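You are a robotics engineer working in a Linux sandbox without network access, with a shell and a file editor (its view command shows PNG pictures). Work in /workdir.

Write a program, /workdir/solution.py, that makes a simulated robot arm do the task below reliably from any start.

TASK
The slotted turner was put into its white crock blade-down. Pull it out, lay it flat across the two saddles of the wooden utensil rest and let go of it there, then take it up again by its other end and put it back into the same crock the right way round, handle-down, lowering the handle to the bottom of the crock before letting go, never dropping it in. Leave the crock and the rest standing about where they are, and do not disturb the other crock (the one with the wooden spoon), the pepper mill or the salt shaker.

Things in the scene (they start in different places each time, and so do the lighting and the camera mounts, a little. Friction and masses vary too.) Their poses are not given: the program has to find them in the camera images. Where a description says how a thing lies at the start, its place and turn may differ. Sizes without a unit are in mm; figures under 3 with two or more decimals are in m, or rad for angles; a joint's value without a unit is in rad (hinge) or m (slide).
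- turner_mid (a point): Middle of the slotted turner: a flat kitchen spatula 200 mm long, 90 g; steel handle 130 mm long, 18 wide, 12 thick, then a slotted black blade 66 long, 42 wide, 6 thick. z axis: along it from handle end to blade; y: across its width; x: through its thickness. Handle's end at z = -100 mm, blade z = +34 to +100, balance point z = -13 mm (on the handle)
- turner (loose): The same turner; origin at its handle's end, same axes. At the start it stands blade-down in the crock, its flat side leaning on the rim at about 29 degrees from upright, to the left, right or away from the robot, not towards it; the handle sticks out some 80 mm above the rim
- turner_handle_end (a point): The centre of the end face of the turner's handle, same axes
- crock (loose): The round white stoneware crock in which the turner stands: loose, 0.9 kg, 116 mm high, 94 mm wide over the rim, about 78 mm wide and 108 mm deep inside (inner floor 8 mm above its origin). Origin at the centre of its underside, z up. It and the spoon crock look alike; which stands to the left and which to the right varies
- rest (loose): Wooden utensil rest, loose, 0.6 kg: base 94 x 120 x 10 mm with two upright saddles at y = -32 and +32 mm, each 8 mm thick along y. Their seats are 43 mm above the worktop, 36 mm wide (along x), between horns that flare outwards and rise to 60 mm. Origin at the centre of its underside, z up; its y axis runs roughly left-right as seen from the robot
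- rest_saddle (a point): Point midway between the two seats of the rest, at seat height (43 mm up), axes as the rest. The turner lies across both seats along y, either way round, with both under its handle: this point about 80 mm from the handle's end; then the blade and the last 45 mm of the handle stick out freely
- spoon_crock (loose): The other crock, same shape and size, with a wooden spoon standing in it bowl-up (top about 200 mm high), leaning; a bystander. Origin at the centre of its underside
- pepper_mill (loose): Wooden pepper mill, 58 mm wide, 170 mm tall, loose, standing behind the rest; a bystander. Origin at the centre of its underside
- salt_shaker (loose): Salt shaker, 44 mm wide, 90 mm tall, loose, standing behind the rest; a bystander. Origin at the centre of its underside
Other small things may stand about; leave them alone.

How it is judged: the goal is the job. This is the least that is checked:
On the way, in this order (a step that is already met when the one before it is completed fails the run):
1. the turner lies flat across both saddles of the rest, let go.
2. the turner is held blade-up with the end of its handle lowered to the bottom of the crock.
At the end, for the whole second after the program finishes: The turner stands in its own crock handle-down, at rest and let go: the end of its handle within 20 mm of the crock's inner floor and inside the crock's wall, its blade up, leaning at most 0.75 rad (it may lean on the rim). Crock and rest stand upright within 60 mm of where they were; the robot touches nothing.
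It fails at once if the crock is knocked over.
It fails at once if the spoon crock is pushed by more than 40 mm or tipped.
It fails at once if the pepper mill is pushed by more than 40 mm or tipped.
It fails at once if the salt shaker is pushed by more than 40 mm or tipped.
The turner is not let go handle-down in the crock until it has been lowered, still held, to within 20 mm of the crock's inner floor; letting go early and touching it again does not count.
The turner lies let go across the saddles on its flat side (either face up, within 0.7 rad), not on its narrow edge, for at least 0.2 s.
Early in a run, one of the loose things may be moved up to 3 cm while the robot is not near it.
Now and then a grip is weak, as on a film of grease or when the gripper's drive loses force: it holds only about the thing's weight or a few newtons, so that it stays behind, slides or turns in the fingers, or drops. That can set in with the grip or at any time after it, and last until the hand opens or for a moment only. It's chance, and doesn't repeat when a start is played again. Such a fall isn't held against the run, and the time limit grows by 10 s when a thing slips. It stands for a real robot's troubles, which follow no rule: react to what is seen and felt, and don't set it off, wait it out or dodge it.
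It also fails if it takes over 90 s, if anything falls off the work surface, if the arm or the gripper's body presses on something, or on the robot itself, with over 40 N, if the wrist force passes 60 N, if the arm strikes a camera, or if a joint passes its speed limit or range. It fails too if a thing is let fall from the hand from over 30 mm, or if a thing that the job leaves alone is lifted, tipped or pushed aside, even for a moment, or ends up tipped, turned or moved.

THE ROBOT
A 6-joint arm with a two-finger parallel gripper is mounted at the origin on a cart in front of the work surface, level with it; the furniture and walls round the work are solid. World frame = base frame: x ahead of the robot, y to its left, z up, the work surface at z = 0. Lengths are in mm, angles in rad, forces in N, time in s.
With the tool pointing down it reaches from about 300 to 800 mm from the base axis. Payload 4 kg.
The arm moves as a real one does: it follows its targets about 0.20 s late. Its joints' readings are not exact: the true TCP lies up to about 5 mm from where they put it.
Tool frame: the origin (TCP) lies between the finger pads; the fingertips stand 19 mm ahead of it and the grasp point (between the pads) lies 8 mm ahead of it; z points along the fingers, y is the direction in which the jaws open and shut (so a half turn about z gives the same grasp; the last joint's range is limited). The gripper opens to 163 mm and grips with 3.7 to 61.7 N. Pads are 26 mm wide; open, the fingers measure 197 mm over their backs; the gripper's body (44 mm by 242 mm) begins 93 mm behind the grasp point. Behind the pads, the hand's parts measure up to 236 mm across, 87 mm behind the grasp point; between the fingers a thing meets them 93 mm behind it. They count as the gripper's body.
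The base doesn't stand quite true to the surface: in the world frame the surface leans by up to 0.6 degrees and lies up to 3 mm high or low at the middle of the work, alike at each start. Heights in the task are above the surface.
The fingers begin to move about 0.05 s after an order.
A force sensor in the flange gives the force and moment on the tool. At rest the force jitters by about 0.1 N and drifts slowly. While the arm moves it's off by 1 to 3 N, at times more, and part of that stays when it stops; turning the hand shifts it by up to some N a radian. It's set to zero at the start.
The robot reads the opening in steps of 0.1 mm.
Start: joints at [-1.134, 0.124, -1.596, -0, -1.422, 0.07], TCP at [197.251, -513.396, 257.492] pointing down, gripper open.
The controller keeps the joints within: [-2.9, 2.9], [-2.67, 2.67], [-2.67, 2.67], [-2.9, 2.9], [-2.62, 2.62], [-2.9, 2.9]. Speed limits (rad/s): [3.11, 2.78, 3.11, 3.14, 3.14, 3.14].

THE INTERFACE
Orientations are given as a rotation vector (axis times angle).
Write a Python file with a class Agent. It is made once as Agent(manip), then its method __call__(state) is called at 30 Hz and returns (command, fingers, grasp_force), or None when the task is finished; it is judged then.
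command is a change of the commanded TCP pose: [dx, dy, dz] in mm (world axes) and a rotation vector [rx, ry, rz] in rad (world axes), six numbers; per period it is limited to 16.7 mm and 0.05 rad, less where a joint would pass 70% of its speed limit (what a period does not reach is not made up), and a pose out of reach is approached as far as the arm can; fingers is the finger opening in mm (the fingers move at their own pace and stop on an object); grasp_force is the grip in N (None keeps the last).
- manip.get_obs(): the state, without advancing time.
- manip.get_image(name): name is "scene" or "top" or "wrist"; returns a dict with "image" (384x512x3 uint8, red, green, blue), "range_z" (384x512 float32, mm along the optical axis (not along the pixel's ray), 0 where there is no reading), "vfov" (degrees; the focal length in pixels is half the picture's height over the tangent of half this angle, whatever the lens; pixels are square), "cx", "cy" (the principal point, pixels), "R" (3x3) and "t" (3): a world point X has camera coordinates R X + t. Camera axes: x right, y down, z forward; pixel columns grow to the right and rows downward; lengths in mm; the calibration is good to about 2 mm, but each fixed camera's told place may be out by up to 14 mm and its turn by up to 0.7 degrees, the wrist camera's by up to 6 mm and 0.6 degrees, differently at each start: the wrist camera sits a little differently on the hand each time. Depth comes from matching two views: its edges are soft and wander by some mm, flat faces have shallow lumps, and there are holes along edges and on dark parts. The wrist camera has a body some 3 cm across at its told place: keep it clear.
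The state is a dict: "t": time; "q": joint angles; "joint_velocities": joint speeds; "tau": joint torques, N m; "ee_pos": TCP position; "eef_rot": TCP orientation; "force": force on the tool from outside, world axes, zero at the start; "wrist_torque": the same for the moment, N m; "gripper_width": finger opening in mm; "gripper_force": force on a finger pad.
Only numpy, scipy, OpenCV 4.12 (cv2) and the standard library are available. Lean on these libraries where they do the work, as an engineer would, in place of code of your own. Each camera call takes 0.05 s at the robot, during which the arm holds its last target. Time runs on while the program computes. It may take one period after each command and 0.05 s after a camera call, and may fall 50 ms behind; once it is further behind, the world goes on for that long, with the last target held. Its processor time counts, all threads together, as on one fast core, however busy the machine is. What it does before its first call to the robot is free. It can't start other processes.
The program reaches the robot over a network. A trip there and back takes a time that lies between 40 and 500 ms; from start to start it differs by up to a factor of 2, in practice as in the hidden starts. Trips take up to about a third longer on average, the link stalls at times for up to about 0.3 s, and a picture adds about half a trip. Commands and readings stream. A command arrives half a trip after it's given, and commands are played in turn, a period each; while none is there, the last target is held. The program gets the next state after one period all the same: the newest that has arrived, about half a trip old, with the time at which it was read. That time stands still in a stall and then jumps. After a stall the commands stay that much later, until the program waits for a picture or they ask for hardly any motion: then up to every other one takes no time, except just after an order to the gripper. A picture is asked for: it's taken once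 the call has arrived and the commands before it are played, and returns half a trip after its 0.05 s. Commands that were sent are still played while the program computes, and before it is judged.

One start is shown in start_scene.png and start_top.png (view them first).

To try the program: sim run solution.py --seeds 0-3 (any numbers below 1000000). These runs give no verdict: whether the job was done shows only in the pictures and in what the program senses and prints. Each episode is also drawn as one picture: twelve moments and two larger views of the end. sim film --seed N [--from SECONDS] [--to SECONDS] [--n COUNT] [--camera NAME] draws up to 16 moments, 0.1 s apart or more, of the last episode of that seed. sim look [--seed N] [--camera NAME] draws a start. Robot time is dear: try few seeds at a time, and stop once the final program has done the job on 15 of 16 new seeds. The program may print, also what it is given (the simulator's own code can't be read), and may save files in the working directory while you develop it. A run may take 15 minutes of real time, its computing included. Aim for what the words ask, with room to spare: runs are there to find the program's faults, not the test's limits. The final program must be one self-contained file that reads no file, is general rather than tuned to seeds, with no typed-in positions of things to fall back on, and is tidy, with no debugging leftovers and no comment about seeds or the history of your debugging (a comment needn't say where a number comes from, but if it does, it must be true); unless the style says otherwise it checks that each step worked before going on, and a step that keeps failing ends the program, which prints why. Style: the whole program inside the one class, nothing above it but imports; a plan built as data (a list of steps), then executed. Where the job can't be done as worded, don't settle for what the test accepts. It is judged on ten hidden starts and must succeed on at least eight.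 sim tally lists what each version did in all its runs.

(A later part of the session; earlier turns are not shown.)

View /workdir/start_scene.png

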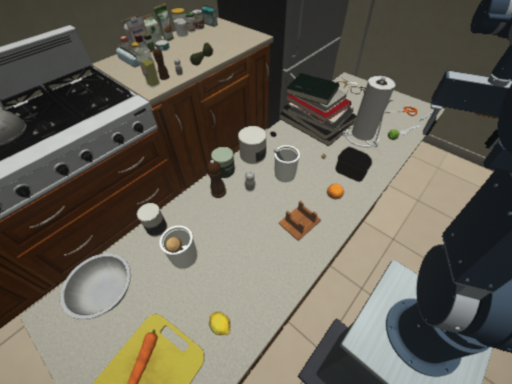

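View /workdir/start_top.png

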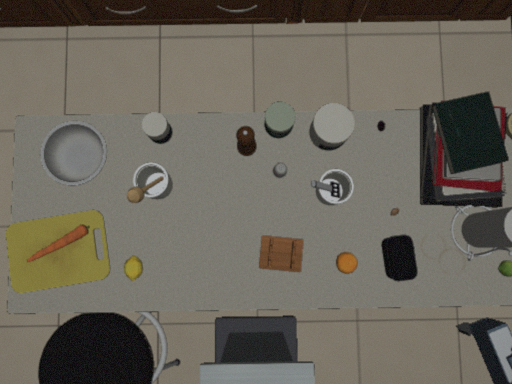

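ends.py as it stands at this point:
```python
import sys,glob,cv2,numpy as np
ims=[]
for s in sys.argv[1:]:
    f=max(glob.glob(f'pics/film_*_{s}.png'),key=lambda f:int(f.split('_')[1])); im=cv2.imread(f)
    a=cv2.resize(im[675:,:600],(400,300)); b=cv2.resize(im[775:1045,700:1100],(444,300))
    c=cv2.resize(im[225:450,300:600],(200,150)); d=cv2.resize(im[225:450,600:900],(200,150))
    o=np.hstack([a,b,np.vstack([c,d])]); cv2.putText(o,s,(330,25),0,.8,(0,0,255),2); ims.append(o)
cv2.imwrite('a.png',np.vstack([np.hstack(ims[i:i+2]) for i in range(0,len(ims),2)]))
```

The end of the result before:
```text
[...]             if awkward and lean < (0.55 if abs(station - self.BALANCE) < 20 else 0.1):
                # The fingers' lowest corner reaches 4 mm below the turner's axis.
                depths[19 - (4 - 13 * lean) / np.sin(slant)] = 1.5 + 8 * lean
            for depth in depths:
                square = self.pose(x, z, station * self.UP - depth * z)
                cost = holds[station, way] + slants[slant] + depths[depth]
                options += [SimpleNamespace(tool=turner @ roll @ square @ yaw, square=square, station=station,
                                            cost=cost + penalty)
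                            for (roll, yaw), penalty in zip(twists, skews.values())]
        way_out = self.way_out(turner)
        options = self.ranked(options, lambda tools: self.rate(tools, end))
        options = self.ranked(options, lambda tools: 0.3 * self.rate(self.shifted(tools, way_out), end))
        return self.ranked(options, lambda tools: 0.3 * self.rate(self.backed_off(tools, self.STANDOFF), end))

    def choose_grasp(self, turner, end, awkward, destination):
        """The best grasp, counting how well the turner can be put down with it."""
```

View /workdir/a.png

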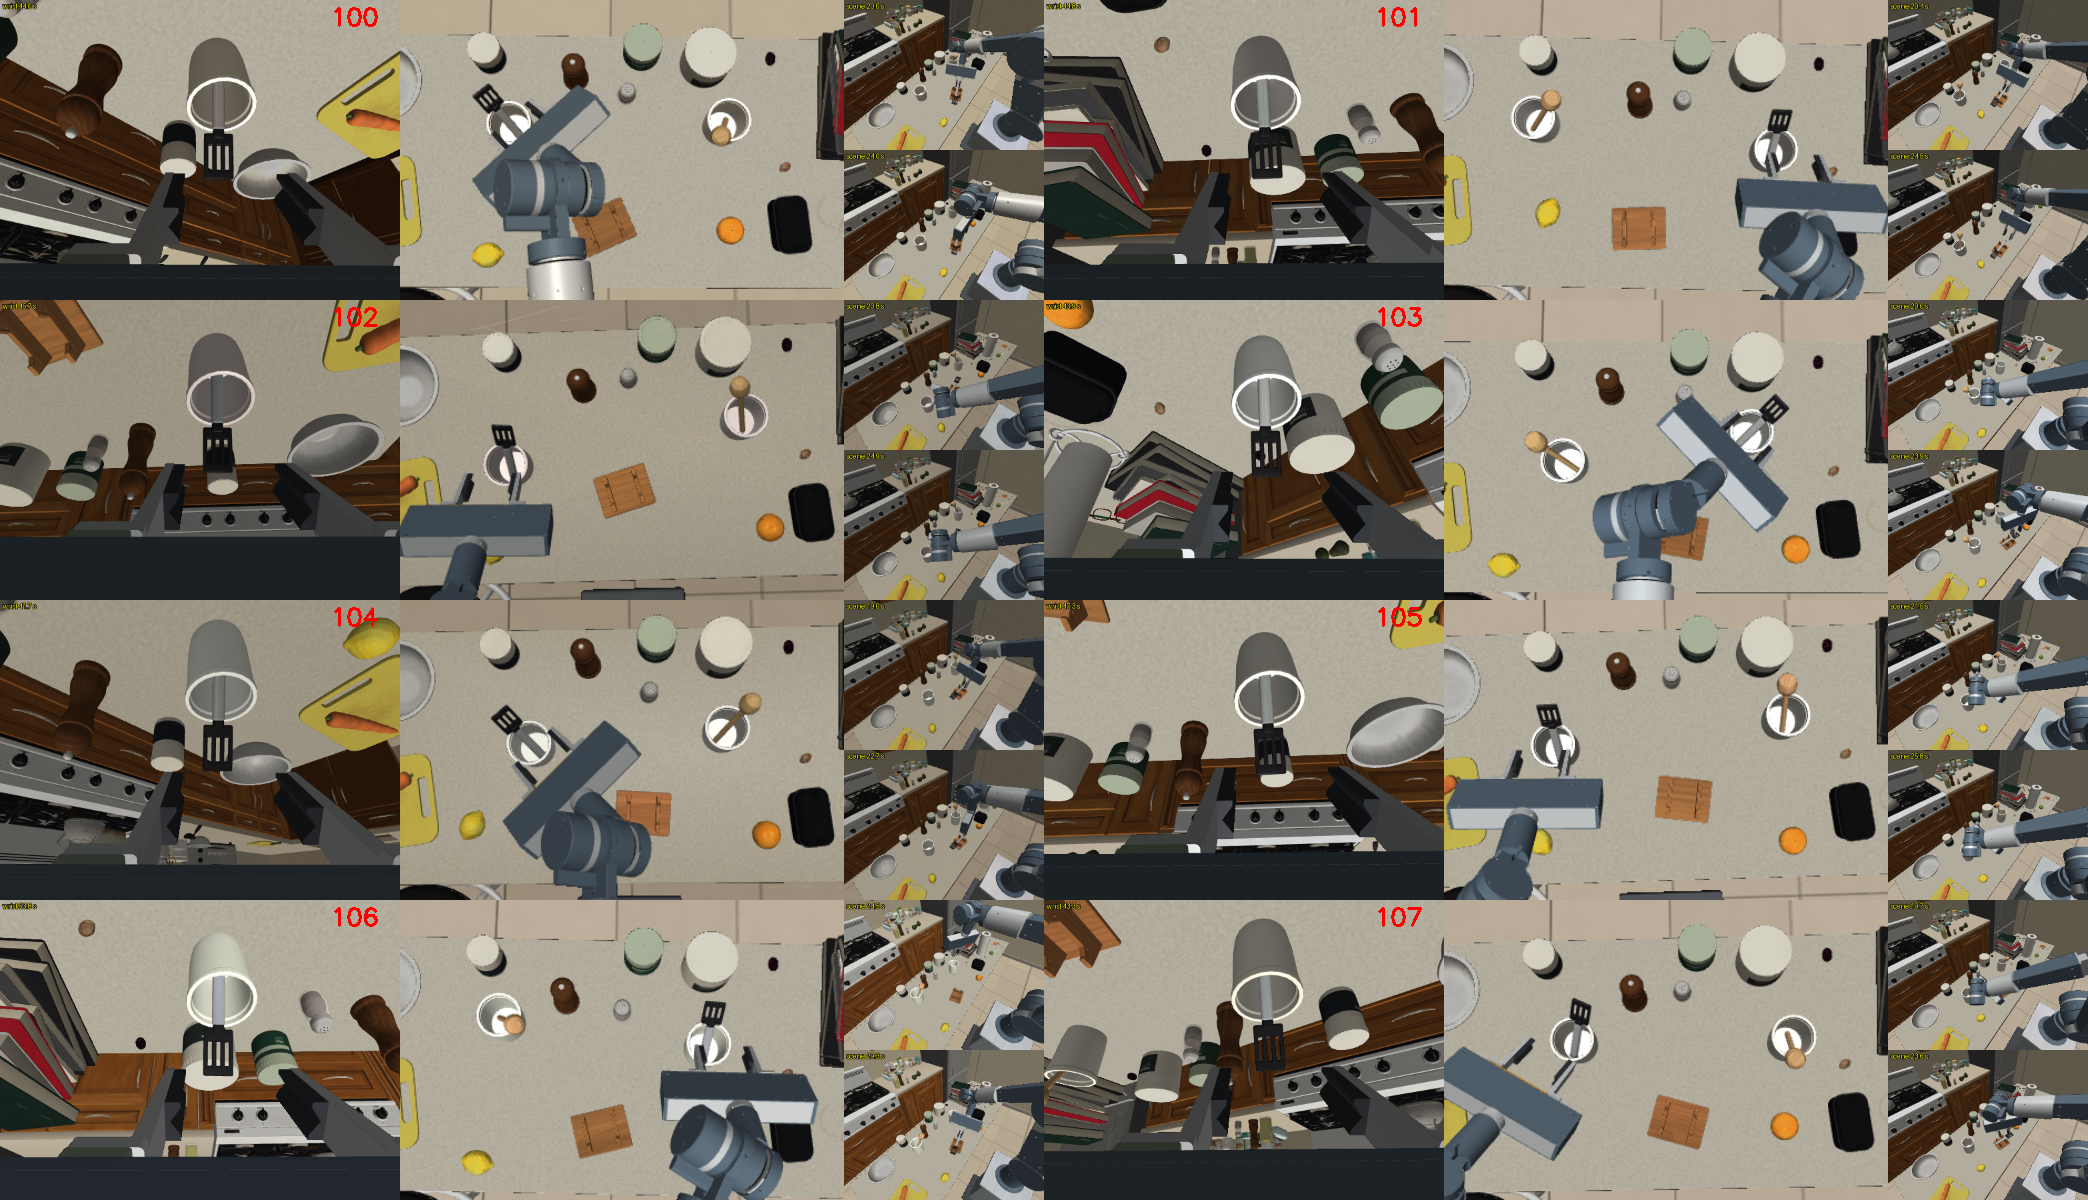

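```bash
cd /workdir; wc -l solution.py; grep -o "def [a-z_]*" solution.py | sort | uniq -d; python3 - <<'E'
import re
s=open('solution.py').read()
for n in set(re.findall(r'def (\w+)',s))|set(re.findall(r'\b[A-Z][A-Z_]{3,}\b',s)):
    if len(re.findall(r'\b%s\b'%n,s))<2: print('once',n)
E
sed -n 420,680p solution.py
```

```bash
cd /workdir; sim run solution.py --seeds 108-115 | grep -v -E "survey' done|drawn|(handle|rest|lying|blade|crock)' done"; python3 ends.py 108 109 110 111 112 113 114 115
```

View /workdir/a.png

```text
1149 solution.py
def __init__
def moved
once MORPH_BLACKHAT
once __call__
once RANSAC
once CC_STAT_AREA
        """The best grasp, counting how well the turner can be put down with it."""
        blade_costs = self.blade_grasp_costs() if destination == "rest" else None
        best, best_cost, tried = None, np.inf, set()
        for grasp in self.grasp_options(turner, end, awkward):
            if grasp.cost >= best_cost or (best is not None and len(tried) >= 10):
                break
            if id(grasp.square) in tried:
                continue
            tried.add(id(grasp.square))
            held = np.linalg.inv(grasp.square)
            places = self.lay_options(held, end, blade_costs) if destination == "rest" else self.stand_options(held, end)
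            if places and grasp.cost + places[0].cost < best_cost:
                best, best_cost = grasp, grasp.cost + places[0].cost
        return best

    def lying_pose(self, side, face=1, middle=82.0, roll=0.0):
        """The turner on the seats, in the rest's frame, blade towards side * y."""
        height = self.SEAT_HEIGHT + 6 * np.cos(roll) + 9 * abs(np.sin(roll))
        flat = self.pose(face * self.UP, np.array([0.0, side, 0.0]), [0.0, -side * middle, height])
        return flat @ self.rotation(self.UP * roll)

    def blade_grasp_costs(self):
        """For each way round on the rest, the cost of taking the turner up again."""
        options = {side: self.grasp_options(self.rest @ self.lying_pose(side), "blade") for side in (1, -1)}
        return {side: found[0].cost if found else 50.0 for side, found in options.items()}

    def lay_options(self, held, end, blade_costs):
        middles, rolls = {82.0: 0.0, 87.0: 0.6, 76.0: 0.6}, {0.0: 0.0, 0.3: 2.5, -0.3: 2.5}
        to_tool, options = np.linalg.inv(held), []
        for side, face, middle, roll in itertools.product((1, -1), (1, -1), middles, rolls):
            local = self.lying_pose(side, face, middle, roll)
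            options.append(SimpleNamespace(tool=self.rest @ local @ to_tool, local=local, side=side,
                                           cost=blade_costs[side] + middles[middle] + rolls[roll]))
        return self.ranked(options, lambda tools: self.rate(tools, end, held))

    def choose_lay(self, earlier=None):
        costs = self.blade_grasp_costs()
        if earlier is not None:
            costs[-earlier.side] += 4.0
        options = self.lay_options(self.held, self.held_end, costs)
        if not options:
            raise self.Setback("the turner cannot be laid down as it is held")
        return options[0]

    def stand_options(self, held, end, plumb=False):
        """Poses with the free end on the crock's floor, best leaning away from the hand."""
        leans = {0.0: 0.0} if plumb else {0.26: 0.0, -0.26: 0.0, 0.0: 1.0}
        upright = np.eye(4) if end == "blade" else self.pose(np.eye(3)[0], -self.UP, self.LENGTH * self.UP)
        to_tool, options = np.linalg.inv(held), []
        for lean in leans:
            foot = [-np.tan(lean) * (self.RIM_HEIGHT - self.CROCK_FLOOR) / 2, 0, self.CROCK_FLOOR + 6 * abs(lean)]
            leaning = self.translation(foot) @ self.rotation([0, lean, 0]) @ upright
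            for heading in np.arange(24) * np.pi / 12:
                local = self.rotation(self.UP * heading) @ leaning
                tool = self.translation(self.crock) @ local @ to_tool
                options.append(SimpleNamespace(tool=tool, local=local, cost=leans[lean] + 2 * (1 + tool[2, 2])))
        options = self.ranked(options, lambda tools: self.rate(tools, end, held))
        options = self.ranked(options, lambda tools: 0.3 * self.rate(self.backed_off(tools, self.STANDOFF), end))
        return self.ranked(options, lambda tools: self.rate(self.shifted(tools, 135 * self.UP), end, held))

    def choose_stand(self, plumb):
        options = self.ranked(self.stand_options(self.held, self.held_end, plumb),
                              lambda tools: 0.6 * np.linalg.norm(self.inverse_kinematics(tools) - self.q, axis=1))
        if not options:
            raise self.Setback("no free way to the crock")
        return options[0]

    @staticmethod
    def ranked(options, extra_cost):
        """Add a cost that depends on the tool pose; drop the impossible, sort the others."""
        if options:
            for option, cost in zip(options, extra_cost(np.array([option.tool for option in options]))):
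                option.cost += cost
        return sorted((option for option in options if np.isfinite(option.cost)), key=lambda option: option.cost)

    def rate(self, tools, end, held=None, slack=False):
        """Cost of tool poses for nearness to joint limits and things; infinite if impossible."""
        q = self.inverse_kinematics(tools)
        margin = np.minimum(q - self.Q_LOW, self.Q_HIGH - q).min(axis=1)
        cost = np.full(len(tools), np.inf)
        ok = np.flatnonzero(margin > (0.0 if slack else 0.05))
        if len(ok):
            fine, broad = self.clearance(q[ok], (self.WIDTH[end], self.OPENING[end]), held, seated=True)
            free = (fine > (-2 if slack else 1)) & (broad > (3 if slack else 8))
            price = (3 * np.maximum(0.25 - margin[ok], 0) + 0.2 * np.maximum(6 - fine, 0)
                     + 0.15 * np.maximum(32 - broad, 0))
            cost[ok[free]] = price[free]
        return cost

    def way_out(self, turner):
        """The shift that lifts the turner clear of whatever it rests in or on."""
        foot = min((self.station_point(turner, s) for s in (0.0, self.LENGTH)), key=lambda point: point[2])
        if np.hypot(*(foot - self.crock)[:2]) < self.RIM_RADIUS and foot[2] < self.RIM_HEIGHT - 20:
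            return self.crock + (self.RIM_HEIGHT + 20) * self.UP - foot
        return 80 * self.UP

    def carrying_pose(self, tool):
        """High over a place, with the hand pitched so that the camera sees below the fingers."""
        pitch = np.arctan2(tool[2, 0], -tool[2, 2]) + 0.2
        pitched = tool @ self.rotation([0, -pitch, 0])
        pitched[2, 3] = 250.0
        return pitched

    def viewing_pose(self, spot, extra=0.0):
        """Fingers down, the camera on the far side of the hand and above the spot, as far as the arm reaches."""
        distance = np.linalg.norm(spot[:2])
        outward = np.append(spot[:2] / distance, 0.0)
        height = np.clip(spot[2] + 170, 200, 270) + extra
        return self.pose(outward, -self.UP, np.clip(distance - 40, 330, 720) * outward + height * self.UP)

    # ----------------------------------------------------------------- motion

    def tool(self):
        return self.forward_kinematics(self.q[None])[0][0]

    def measured_tool(self):
        return self.translation(self.state["ee_pos"]) @ self.rotation(self.state["eef_rot"])

    def wait(self, periods):
        for _ in range(periods):
            yield np.zeros(6)

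    def settle(self):
        """Wait for the lagging arm to arrive."""
        for _ in range(40):
            self.check_not_lost()
            if self.arrived():
                return
            yield from self.wait(1)

    def arrived(self, speed=0.02):
        return (np.abs(self.state["q"] - self.q).max() < 0.008
                and np.abs(self.state["joint_velocities"]).max() < speed)

    def command_to(self, q):
        old = self.tool()
        self.q = np.array(q, float)
        new = self.tool()
        return np.r_[new[:3, 3] - old[:3, 3], Rotation.from_matrix(new[:3, :3] @ old[:3, :3].T).as_rotvec()]

    def timed(self, path, speed):
        """Sample a joint path once a period, within the speed limits, with soft ends."""
        tools = self.forward_kinematics(path)[0]
        turns = Rotation.from_matrix(tools[1:, :3, :3] @ tools[:-1, :3, :3].transpose(0, 2, 1)).magnitude()
        spans = np.max([np.linalg.norm(np.diff(tools[:, :3, 3], axis=0), axis=1) / speed, turns / self.TURN_SPEED,
                        np.abs(np.diff(path, axis=0)).max(axis=1) / self.JOINT_SPEED], axis=0)
        clock = np.r_[0.0, np.cumsum(spans + 1e-6)]
        pace = np.convolve(np.ones(int(clock[-1] / self.PERIOD) + 1), np.hanning(int(4 + speed / 25)))
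        times = np.cumsum(pace[1:-1]) / pace.sum() * clock[-1]
        return np.stack([np.interp(times, clock, joint) for joint in path.T], axis=1)

    def follow(self, path, speed, guard=None):
        """Play a joint path.

        With a guard force, stop where that force is met and return whether it was.
        Without, a large force is a setback.
        """
        if guard is not None:
            yield from self.settle()
        baseline = np.array(self.state["force"])
        samples = list(self.timed(path, speed))
        for index in range(len(samples) + (0 if guard is None else 22)):
            if index >= len(samples) + 8 and self.arrived(0.01):
                break
            yield self.command_to(samples[min(index, len(samples) - 1)])
            while speed < self.FEELING_SPEED and self.stale_periods > 1:
                yield from self.wait(1)
            self.check_not_lost()
            if np.linalg.norm(self.state["force"] - baseline) > (guard or 25.0):
                for q in self.timed(np.linspace(self.q, self.state["q"], 5), 60 if guard else 300):
                    yield self.command_to(q)
                if guard is None:
                    raise self.Setback("the hand ran into something")
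                return True
        return False

    def path_to(self, goal, arch=0.0):
        """Joint path to a tool pose along a line, arched upwards if asked; None if out of reach."""
        start = self.tool()
        u = np.linspace(0, 1, 41)[:, None]
        share = u * u * (3 - 2 * u)
        q_goal = self.inverse_kinematics(goal[None])[0]
        if not np.isfinite(q_goal).all():
            return None
        tools = self.forward_kinematics(self.q + share * (q_goal - self.q))[0]
        tools[:, :3, 3] = start[:3, 3] + share * (goal[:3, 3] - start[:3, 3]) + 4 * arch * u * (1 - u) * self.UP
        path = self.inverse_kinematics(tools)
        inside = (path > np.minimum(self.Q_LOW, self.q) - 0.01) & (path < np.maximum(self.Q_HIGH, self.q) + 0.01)
        return path if inside.all() else None

    def straight(self, goal, speed, guard=None):
        path = self.path_to(goal)
        if path is None:
            raise self.Setback("a pose is out of the arm's reach")
        return (yield from self.follow(path, speed, guard))

    def travel(self, goal):
        """Move to a pose by the lowest arch that keeps clear of things."""
        arches = (0, 25, 50, 85, 130, 180)
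        if self.held is not None and np.linalg.norm((goal - self.tool())[:2, 3]) > 100:
            arches = (40, 70, 100, 140, 180, 0)     # high enough for a dangling turner to pass the rim
        path = self.clearest(self.path_to(goal, arch) for arch in arches)
        yield from self.follow(path, 400 if self.held is None else 280)

    def clearest(self, paths):
        """The first path with ample room, or else the one with the most."""
        best, best_room = None, -np.inf
        opening = (self.state["gripper_width"], max(self.state["gripper_width"], self.fingers))
        for path in paths:
            if path is None:
                continue
            fine, broad = self.clearance(path, opening, self.held)
            # The path need be no further from the things handled than its ends are.
            room = min(broad.min() + max(25 - broad[0], 0), fine.min() + max(25 - min(fine[0], fine[-1]), 0) + 3)
            if room > best_room + 1 and min(fine.min() - min(fine[0], 0), broad.min() - min(broad[0], 3)) >= -1:
                best, best_room = path, room
            if best_room >= 24.9:
                break
        if best is None:
            raise self.Setback("no free path for the arm")
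        return best

    # ------------------------------------------------ kinematics and clearance

    def forward_kinematics(self, q):
        """Tool poses, wrist centres, wrist hinge axes and elbows for rows of joint angles."""
        def turn(axis, angle):
            return Rotation.from_rotvec(np.outer(angle, np.eye(3)[axis])).as_matrix()
        base = turn(2, q[:, 0])
        upper = base @ turn(1, q[:, 1])
        fore = upper @ turn(1, -q[:, 2]) @ turn(2, q[:, 3])
        hand = fore @ turn(1, -q[:, 4]) @ turn(2, q[:, 5] + np.pi)
        elbow = self.SHOULDER_HEIGHT * self.UP + self.SHOULDER_SIDE * base[..., 1] + self.UPPER_ARM * upper[..., 2]
        wrist = elbow + self.FOREARM * fore[..., 2]
        tools = np.tile(np.eye(4), (len(q), 1, 1))
        tools[:, :3, :3] = hand
        tools[:, :3, 3] = wrist + self.WRIST_SIDE * fore[..., 1] + self.WRIST_TO_TCP * hand[..., 2]
        return tools, wrist, fore[..., 1], elbow

    def inverse_kinematics(self, tools):
        """Elbow-up joint angles (NaN out of reach), iterating on the wrist's side offset."""
        approach = tools[:, :3, 2]
        hinge = np.zeros_like(approach)
        a, b = self.UPPER_ARM, self.FOREARM
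        for _ in range(10):
            wrist = tools[:, :3, 3] - self.WRIST_TO_TCP * approach - self.WRIST_SIDE * hinge
            radius = np.sqrt(np.maximum(wrist[:, 0] ** 2 + wrist[:, 1] ** 2 - self.SHOULDER_SIDE ** 2, 1.0))
            z = wrist[:, 2] - self.SHOULDER_HEIGHT
            q1 = np.arctan2(wrist[:, 1], wrist[:, 0]) - np.arctan2(self.SHOULDER_SIDE, radius)
            cosine = (radius ** 2 + z ** 2 - a * a - b * b) / (2 * a * b)
            bend = np.arccos(np.clip(cosine, -1, 1))
            q2 = np.arctan2(radius, z) - np.arctan2(b * np.sin(bend), a + b * np.cos(bend))
            fore = Rotation.from_euler("ZY", np.c_[q1, q2 + bend]).as_matrix()
            m = fore.transpose(0, 2, 1) @ tools[:, :3, :3]
            q4 = np.arctan2(m[:, 1, 2], m[:, 0, 2])
            previous, hinge = hinge, fore[..., 1] * np.cos(q4)[:, None] - fore[..., 0] * np.sin(q4)[:, None]
        q = np.c_[q1, q2, -bend, q4, -np.arccos(np.clip(m[:, 2, 2], -1, 1)), np.arctan2(-m[:, 2, 1], m[:, 2, 0])]
        q[(np.abs(cosine) > 1) | (np.abs(hinge - previous).max(axis=1) > 2e-3)] = np.nan
        return q

    def arm_spheres(self, q):
```

```text
seed 108: ran (41.62 s, 1.19 s of it while the program computed)
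  peaks (forces smoothed over 0.04 s; joint_speed as a share of its limit): {'wrist_N': 14.76, 'joint_speed': 0.53}
  printed:
    [ 40.1 s] 'check standing' done
seed 109: ran (42.01 s, 1.24 s of it while the program computed)
  peaks (forces smoothed over 0.04 s; joint_speed as a share of its limit): {'wrist_N': 12.17, 'joint_speed': 0.54}
  printed:
    [ 40.5 s] 'check standing' done
seed 110: ran (47.38 s, 1.15 s of it while the program computed)
  peaks (forces smoothed over 0.04 s; joint_speed as a share of its limit): {'wrist_N': 13.19, 'joint_speed': 0.53}
  printed:
    [  9.0 s] 'take by handle' failed: the grasp has to be planned anew
    [ 45.9 s] 'check standing' done
seed 111: ran (46.3 s, 1.22 s of it while the program computed)
  peaks (forces smoothed over 0.04 s; joint_speed as a share of its limit): {'wrist_N': 15.61, 'joint_speed': 0.54}
  printed:
    [ 44.8 s] 'check standing' done
seed 112: ran (46.31 s, 1.43 s of it while the program computed)
  peaks (forces smoothed over 0.04 s; joint_speed as a share of its limit): {'wrist_N': 14.96, 'joint_speed': 0.54}
  printed:
    [ 35.9 s] the turner has moved in the fingers; lining it up again
    [ 44.8 s] 'check standing' done
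seed 113: ran (55.23 s, 1.28 s of it while the program computed)
  peaks (forces smoothed over 0.04 s; joint_speed as a share of its limit): {'wrist_N': 13.17, 'joint_speed': 0.53}
  printed:
    [  9.4 s] 'take by handle' failed: the grasp has to be planned anew
    [ 53.8 s] 'check standing' done
seed 114: ran (45.98 s, 1.46 s of it while the program computed)
  peaks (forces smoothed over 0.04 s; joint_speed as a share of its limit): {'wrist_N': 14.8, 'joint_speed': 0.54}
  printed:
    [ 44.4 s] 'check standing' done
seed 115: ran (47.09 s, 1.43 s of it while the program computed)
  peaks (forces smoothed over 0.04 s; joint_speed as a share of its limit): {'wrist_N': 15.04, 'joint_speed': 0.54}
  printed:
    [ 45.6 s] 'check standing' done
8 run
```

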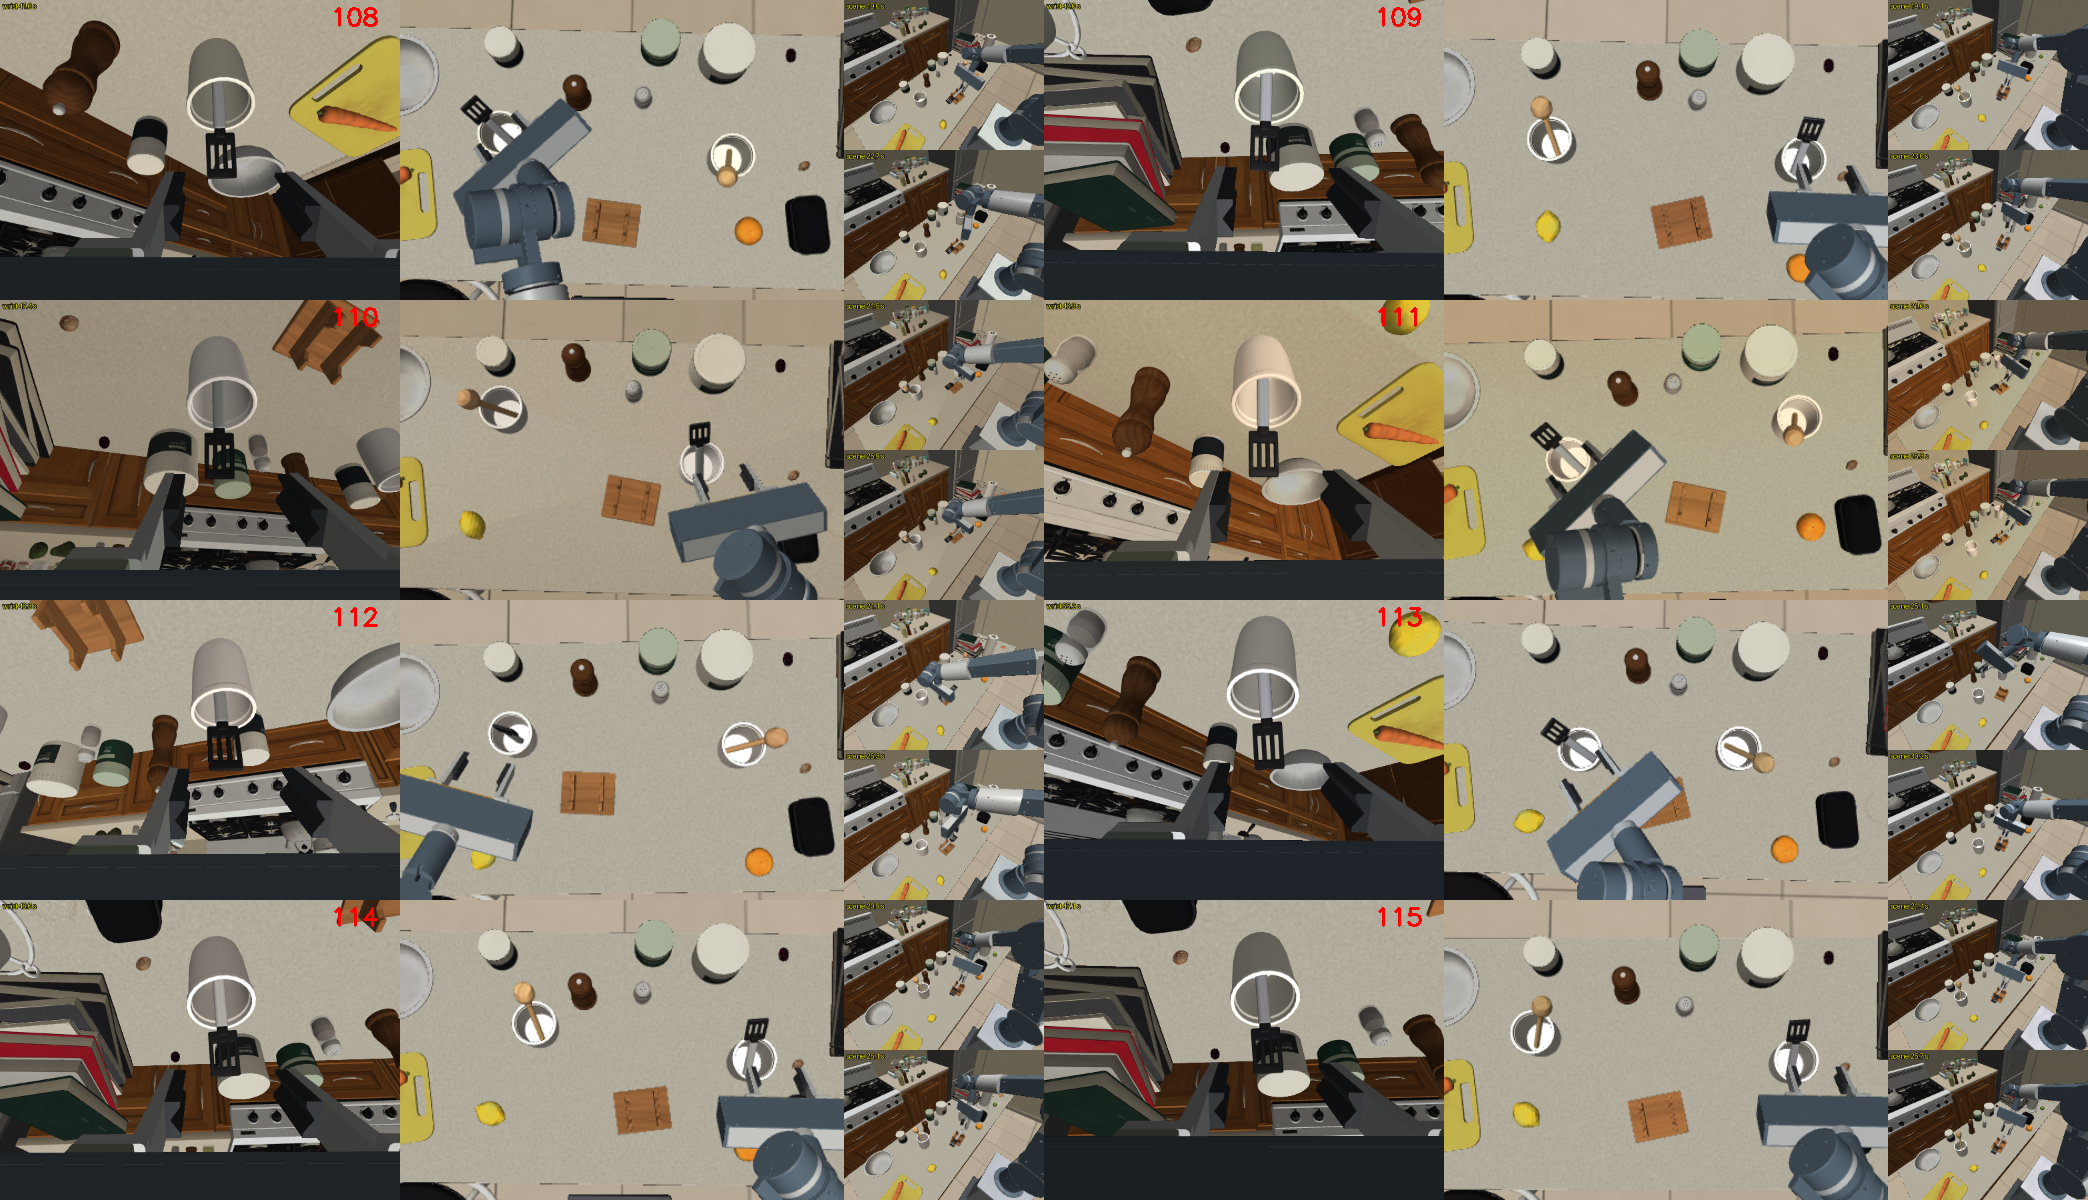

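```bash
cd /workdir; sim tally | tail -25; for s in $(seq 100 115); do sim film --seed $s --camera top --n 2 | tail -1; done > films.txt; head -2 films.txt; python3 - <<'E'
import re,cv2,numpy as np
ims=[]
for l in open('films.txt'):
    im=cv2.imread(re.search(r'/\S+png',l).group()); h,w=im.shape[:2]
    if not ims: print(im.shape); cv2.imwrite('b.png',im)
    a,b=im[:,:w//2],im[:,w//2:]
    o=np.dstack([cv2.cvtColor(a,6)]*2+[cv2.cvtColor(b,6)]); hh,ww=o.shape[:2]
    ims.append(cv2.resize(o[int(.22*hh):int(.82*hh),int(.12*ww):int(.88*ww)],(480,285)))
cv2.imwrite('a.png',np.vstack([np.hstack(ims[i:i+4]) for i in range(0,16,4)]))
E
```

View /workdir/a.png

```text
version 1, probe.py: 6 runs, on seeds 0-5; peak wrist force 0 N, highest fall 0 mm, largest shift of a thing to be left alone 1 mm
version 2, probe2.py: 2 runs, on seeds 0-1; peak wrist force 1 N, highest fall 0 mm, largest shift of a thing to be left alone 1 mm
version 3, dev.py: 1 runs, on seeds 0; peak wrist force 8 N, highest fall 0 mm, largest shift of a thing to be left alone 1 mm
version 4, dev.py: 6 runs, on seeds 1-6; peak wrist force 25 N, highest fall 0 mm, largest shift of a thing to be left alone 1 mm
version 5, dev.py: 6 runs, on seeds 10-15; peak wrist force 23 N, highest fall 244 mm, largest shift of a thing to be left alone 1 mm
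version 6, dev.py: 6 runs, on seeds 16-21; peak wrist force 16 N, highest fall 192 mm, largest shift of a thing to be left alone 2 mm
version 7, dev.py: 5 runs, on seeds 22-26; peak wrist force 34 N, highest fall 200 mm, largest shift of a thing to be left alone 1 mm
version 8, solution.py as it stands: 16 runs, on seeds 100-115; peak wrist force 16 N, highest fall 0 mm, largest shift of a thing to be left alone 1 mm
picture: /workdir/pics/part_0_100.png
picture: /workdir/pics/part_1_101.png
(450, 1200, 3)
```

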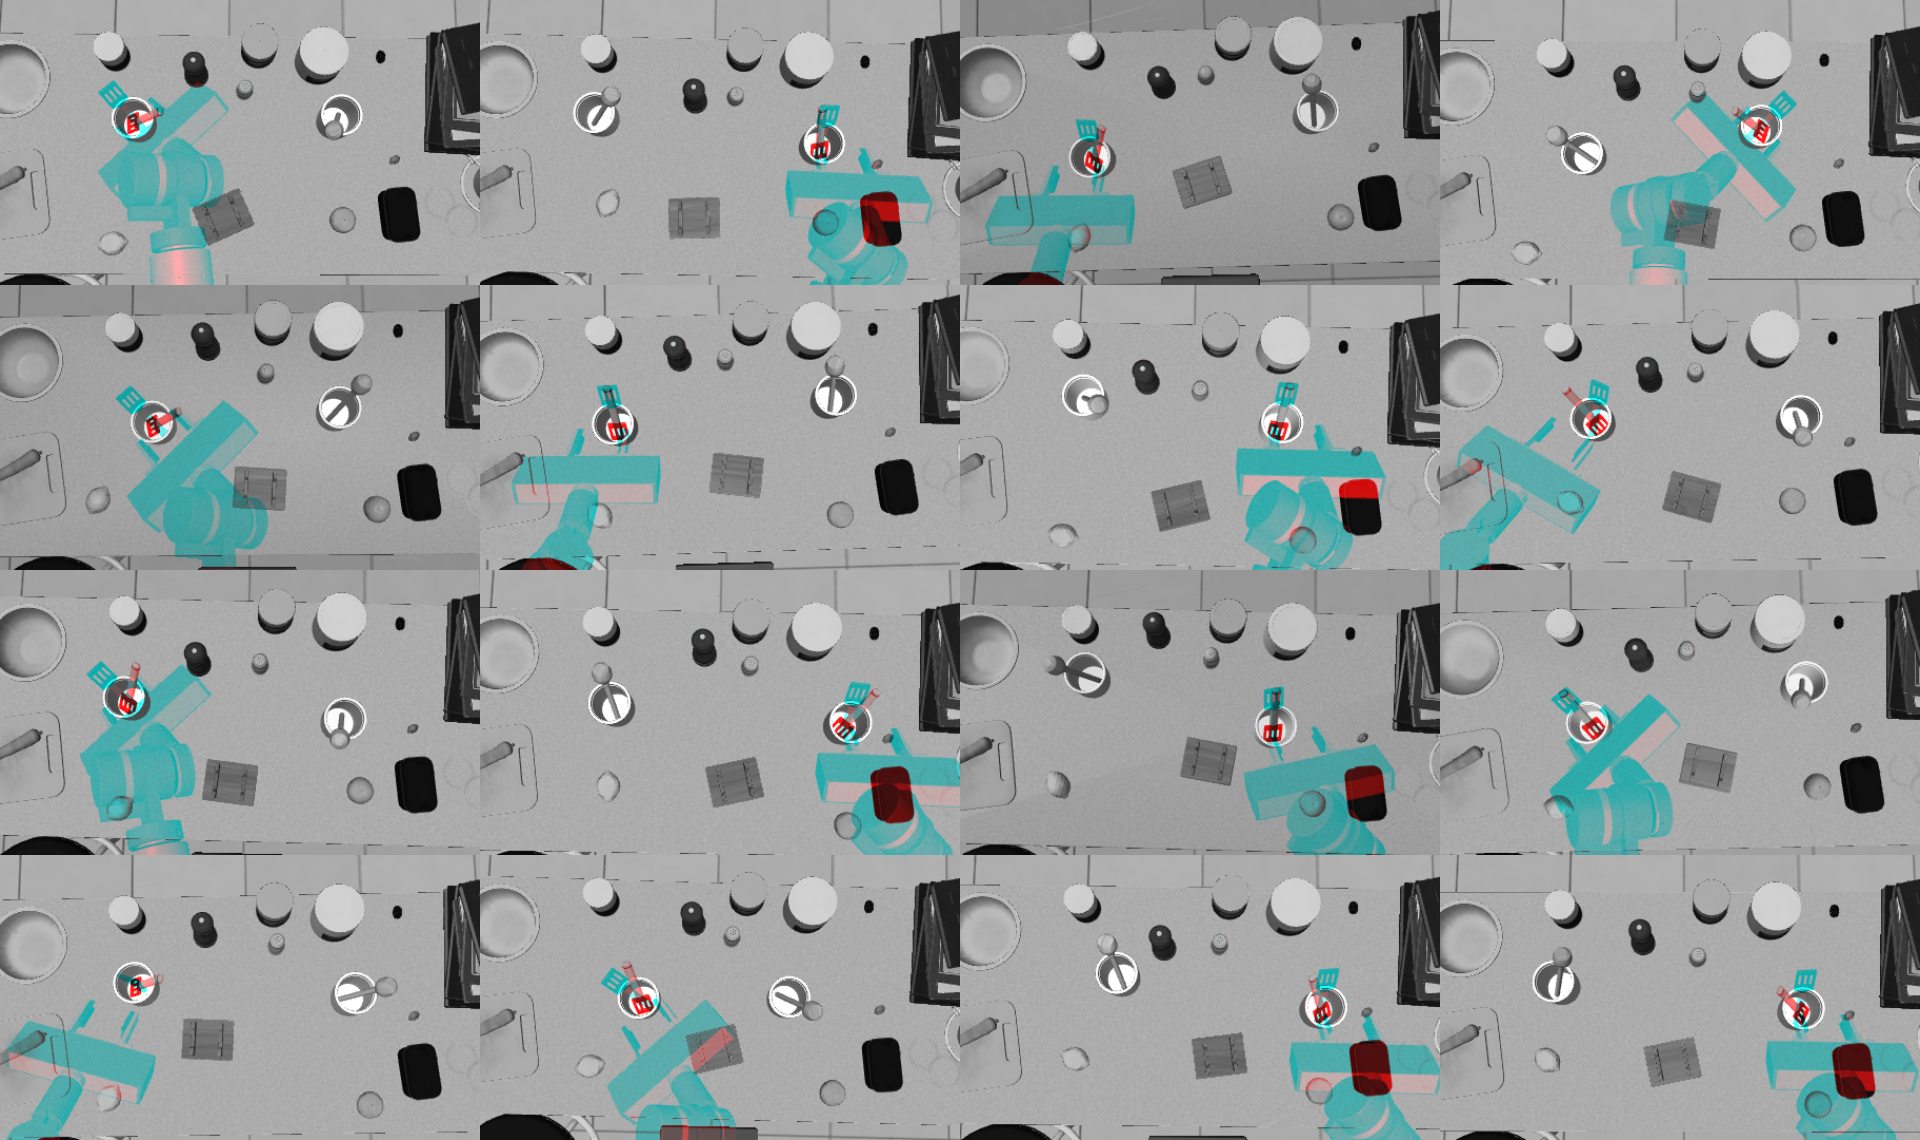

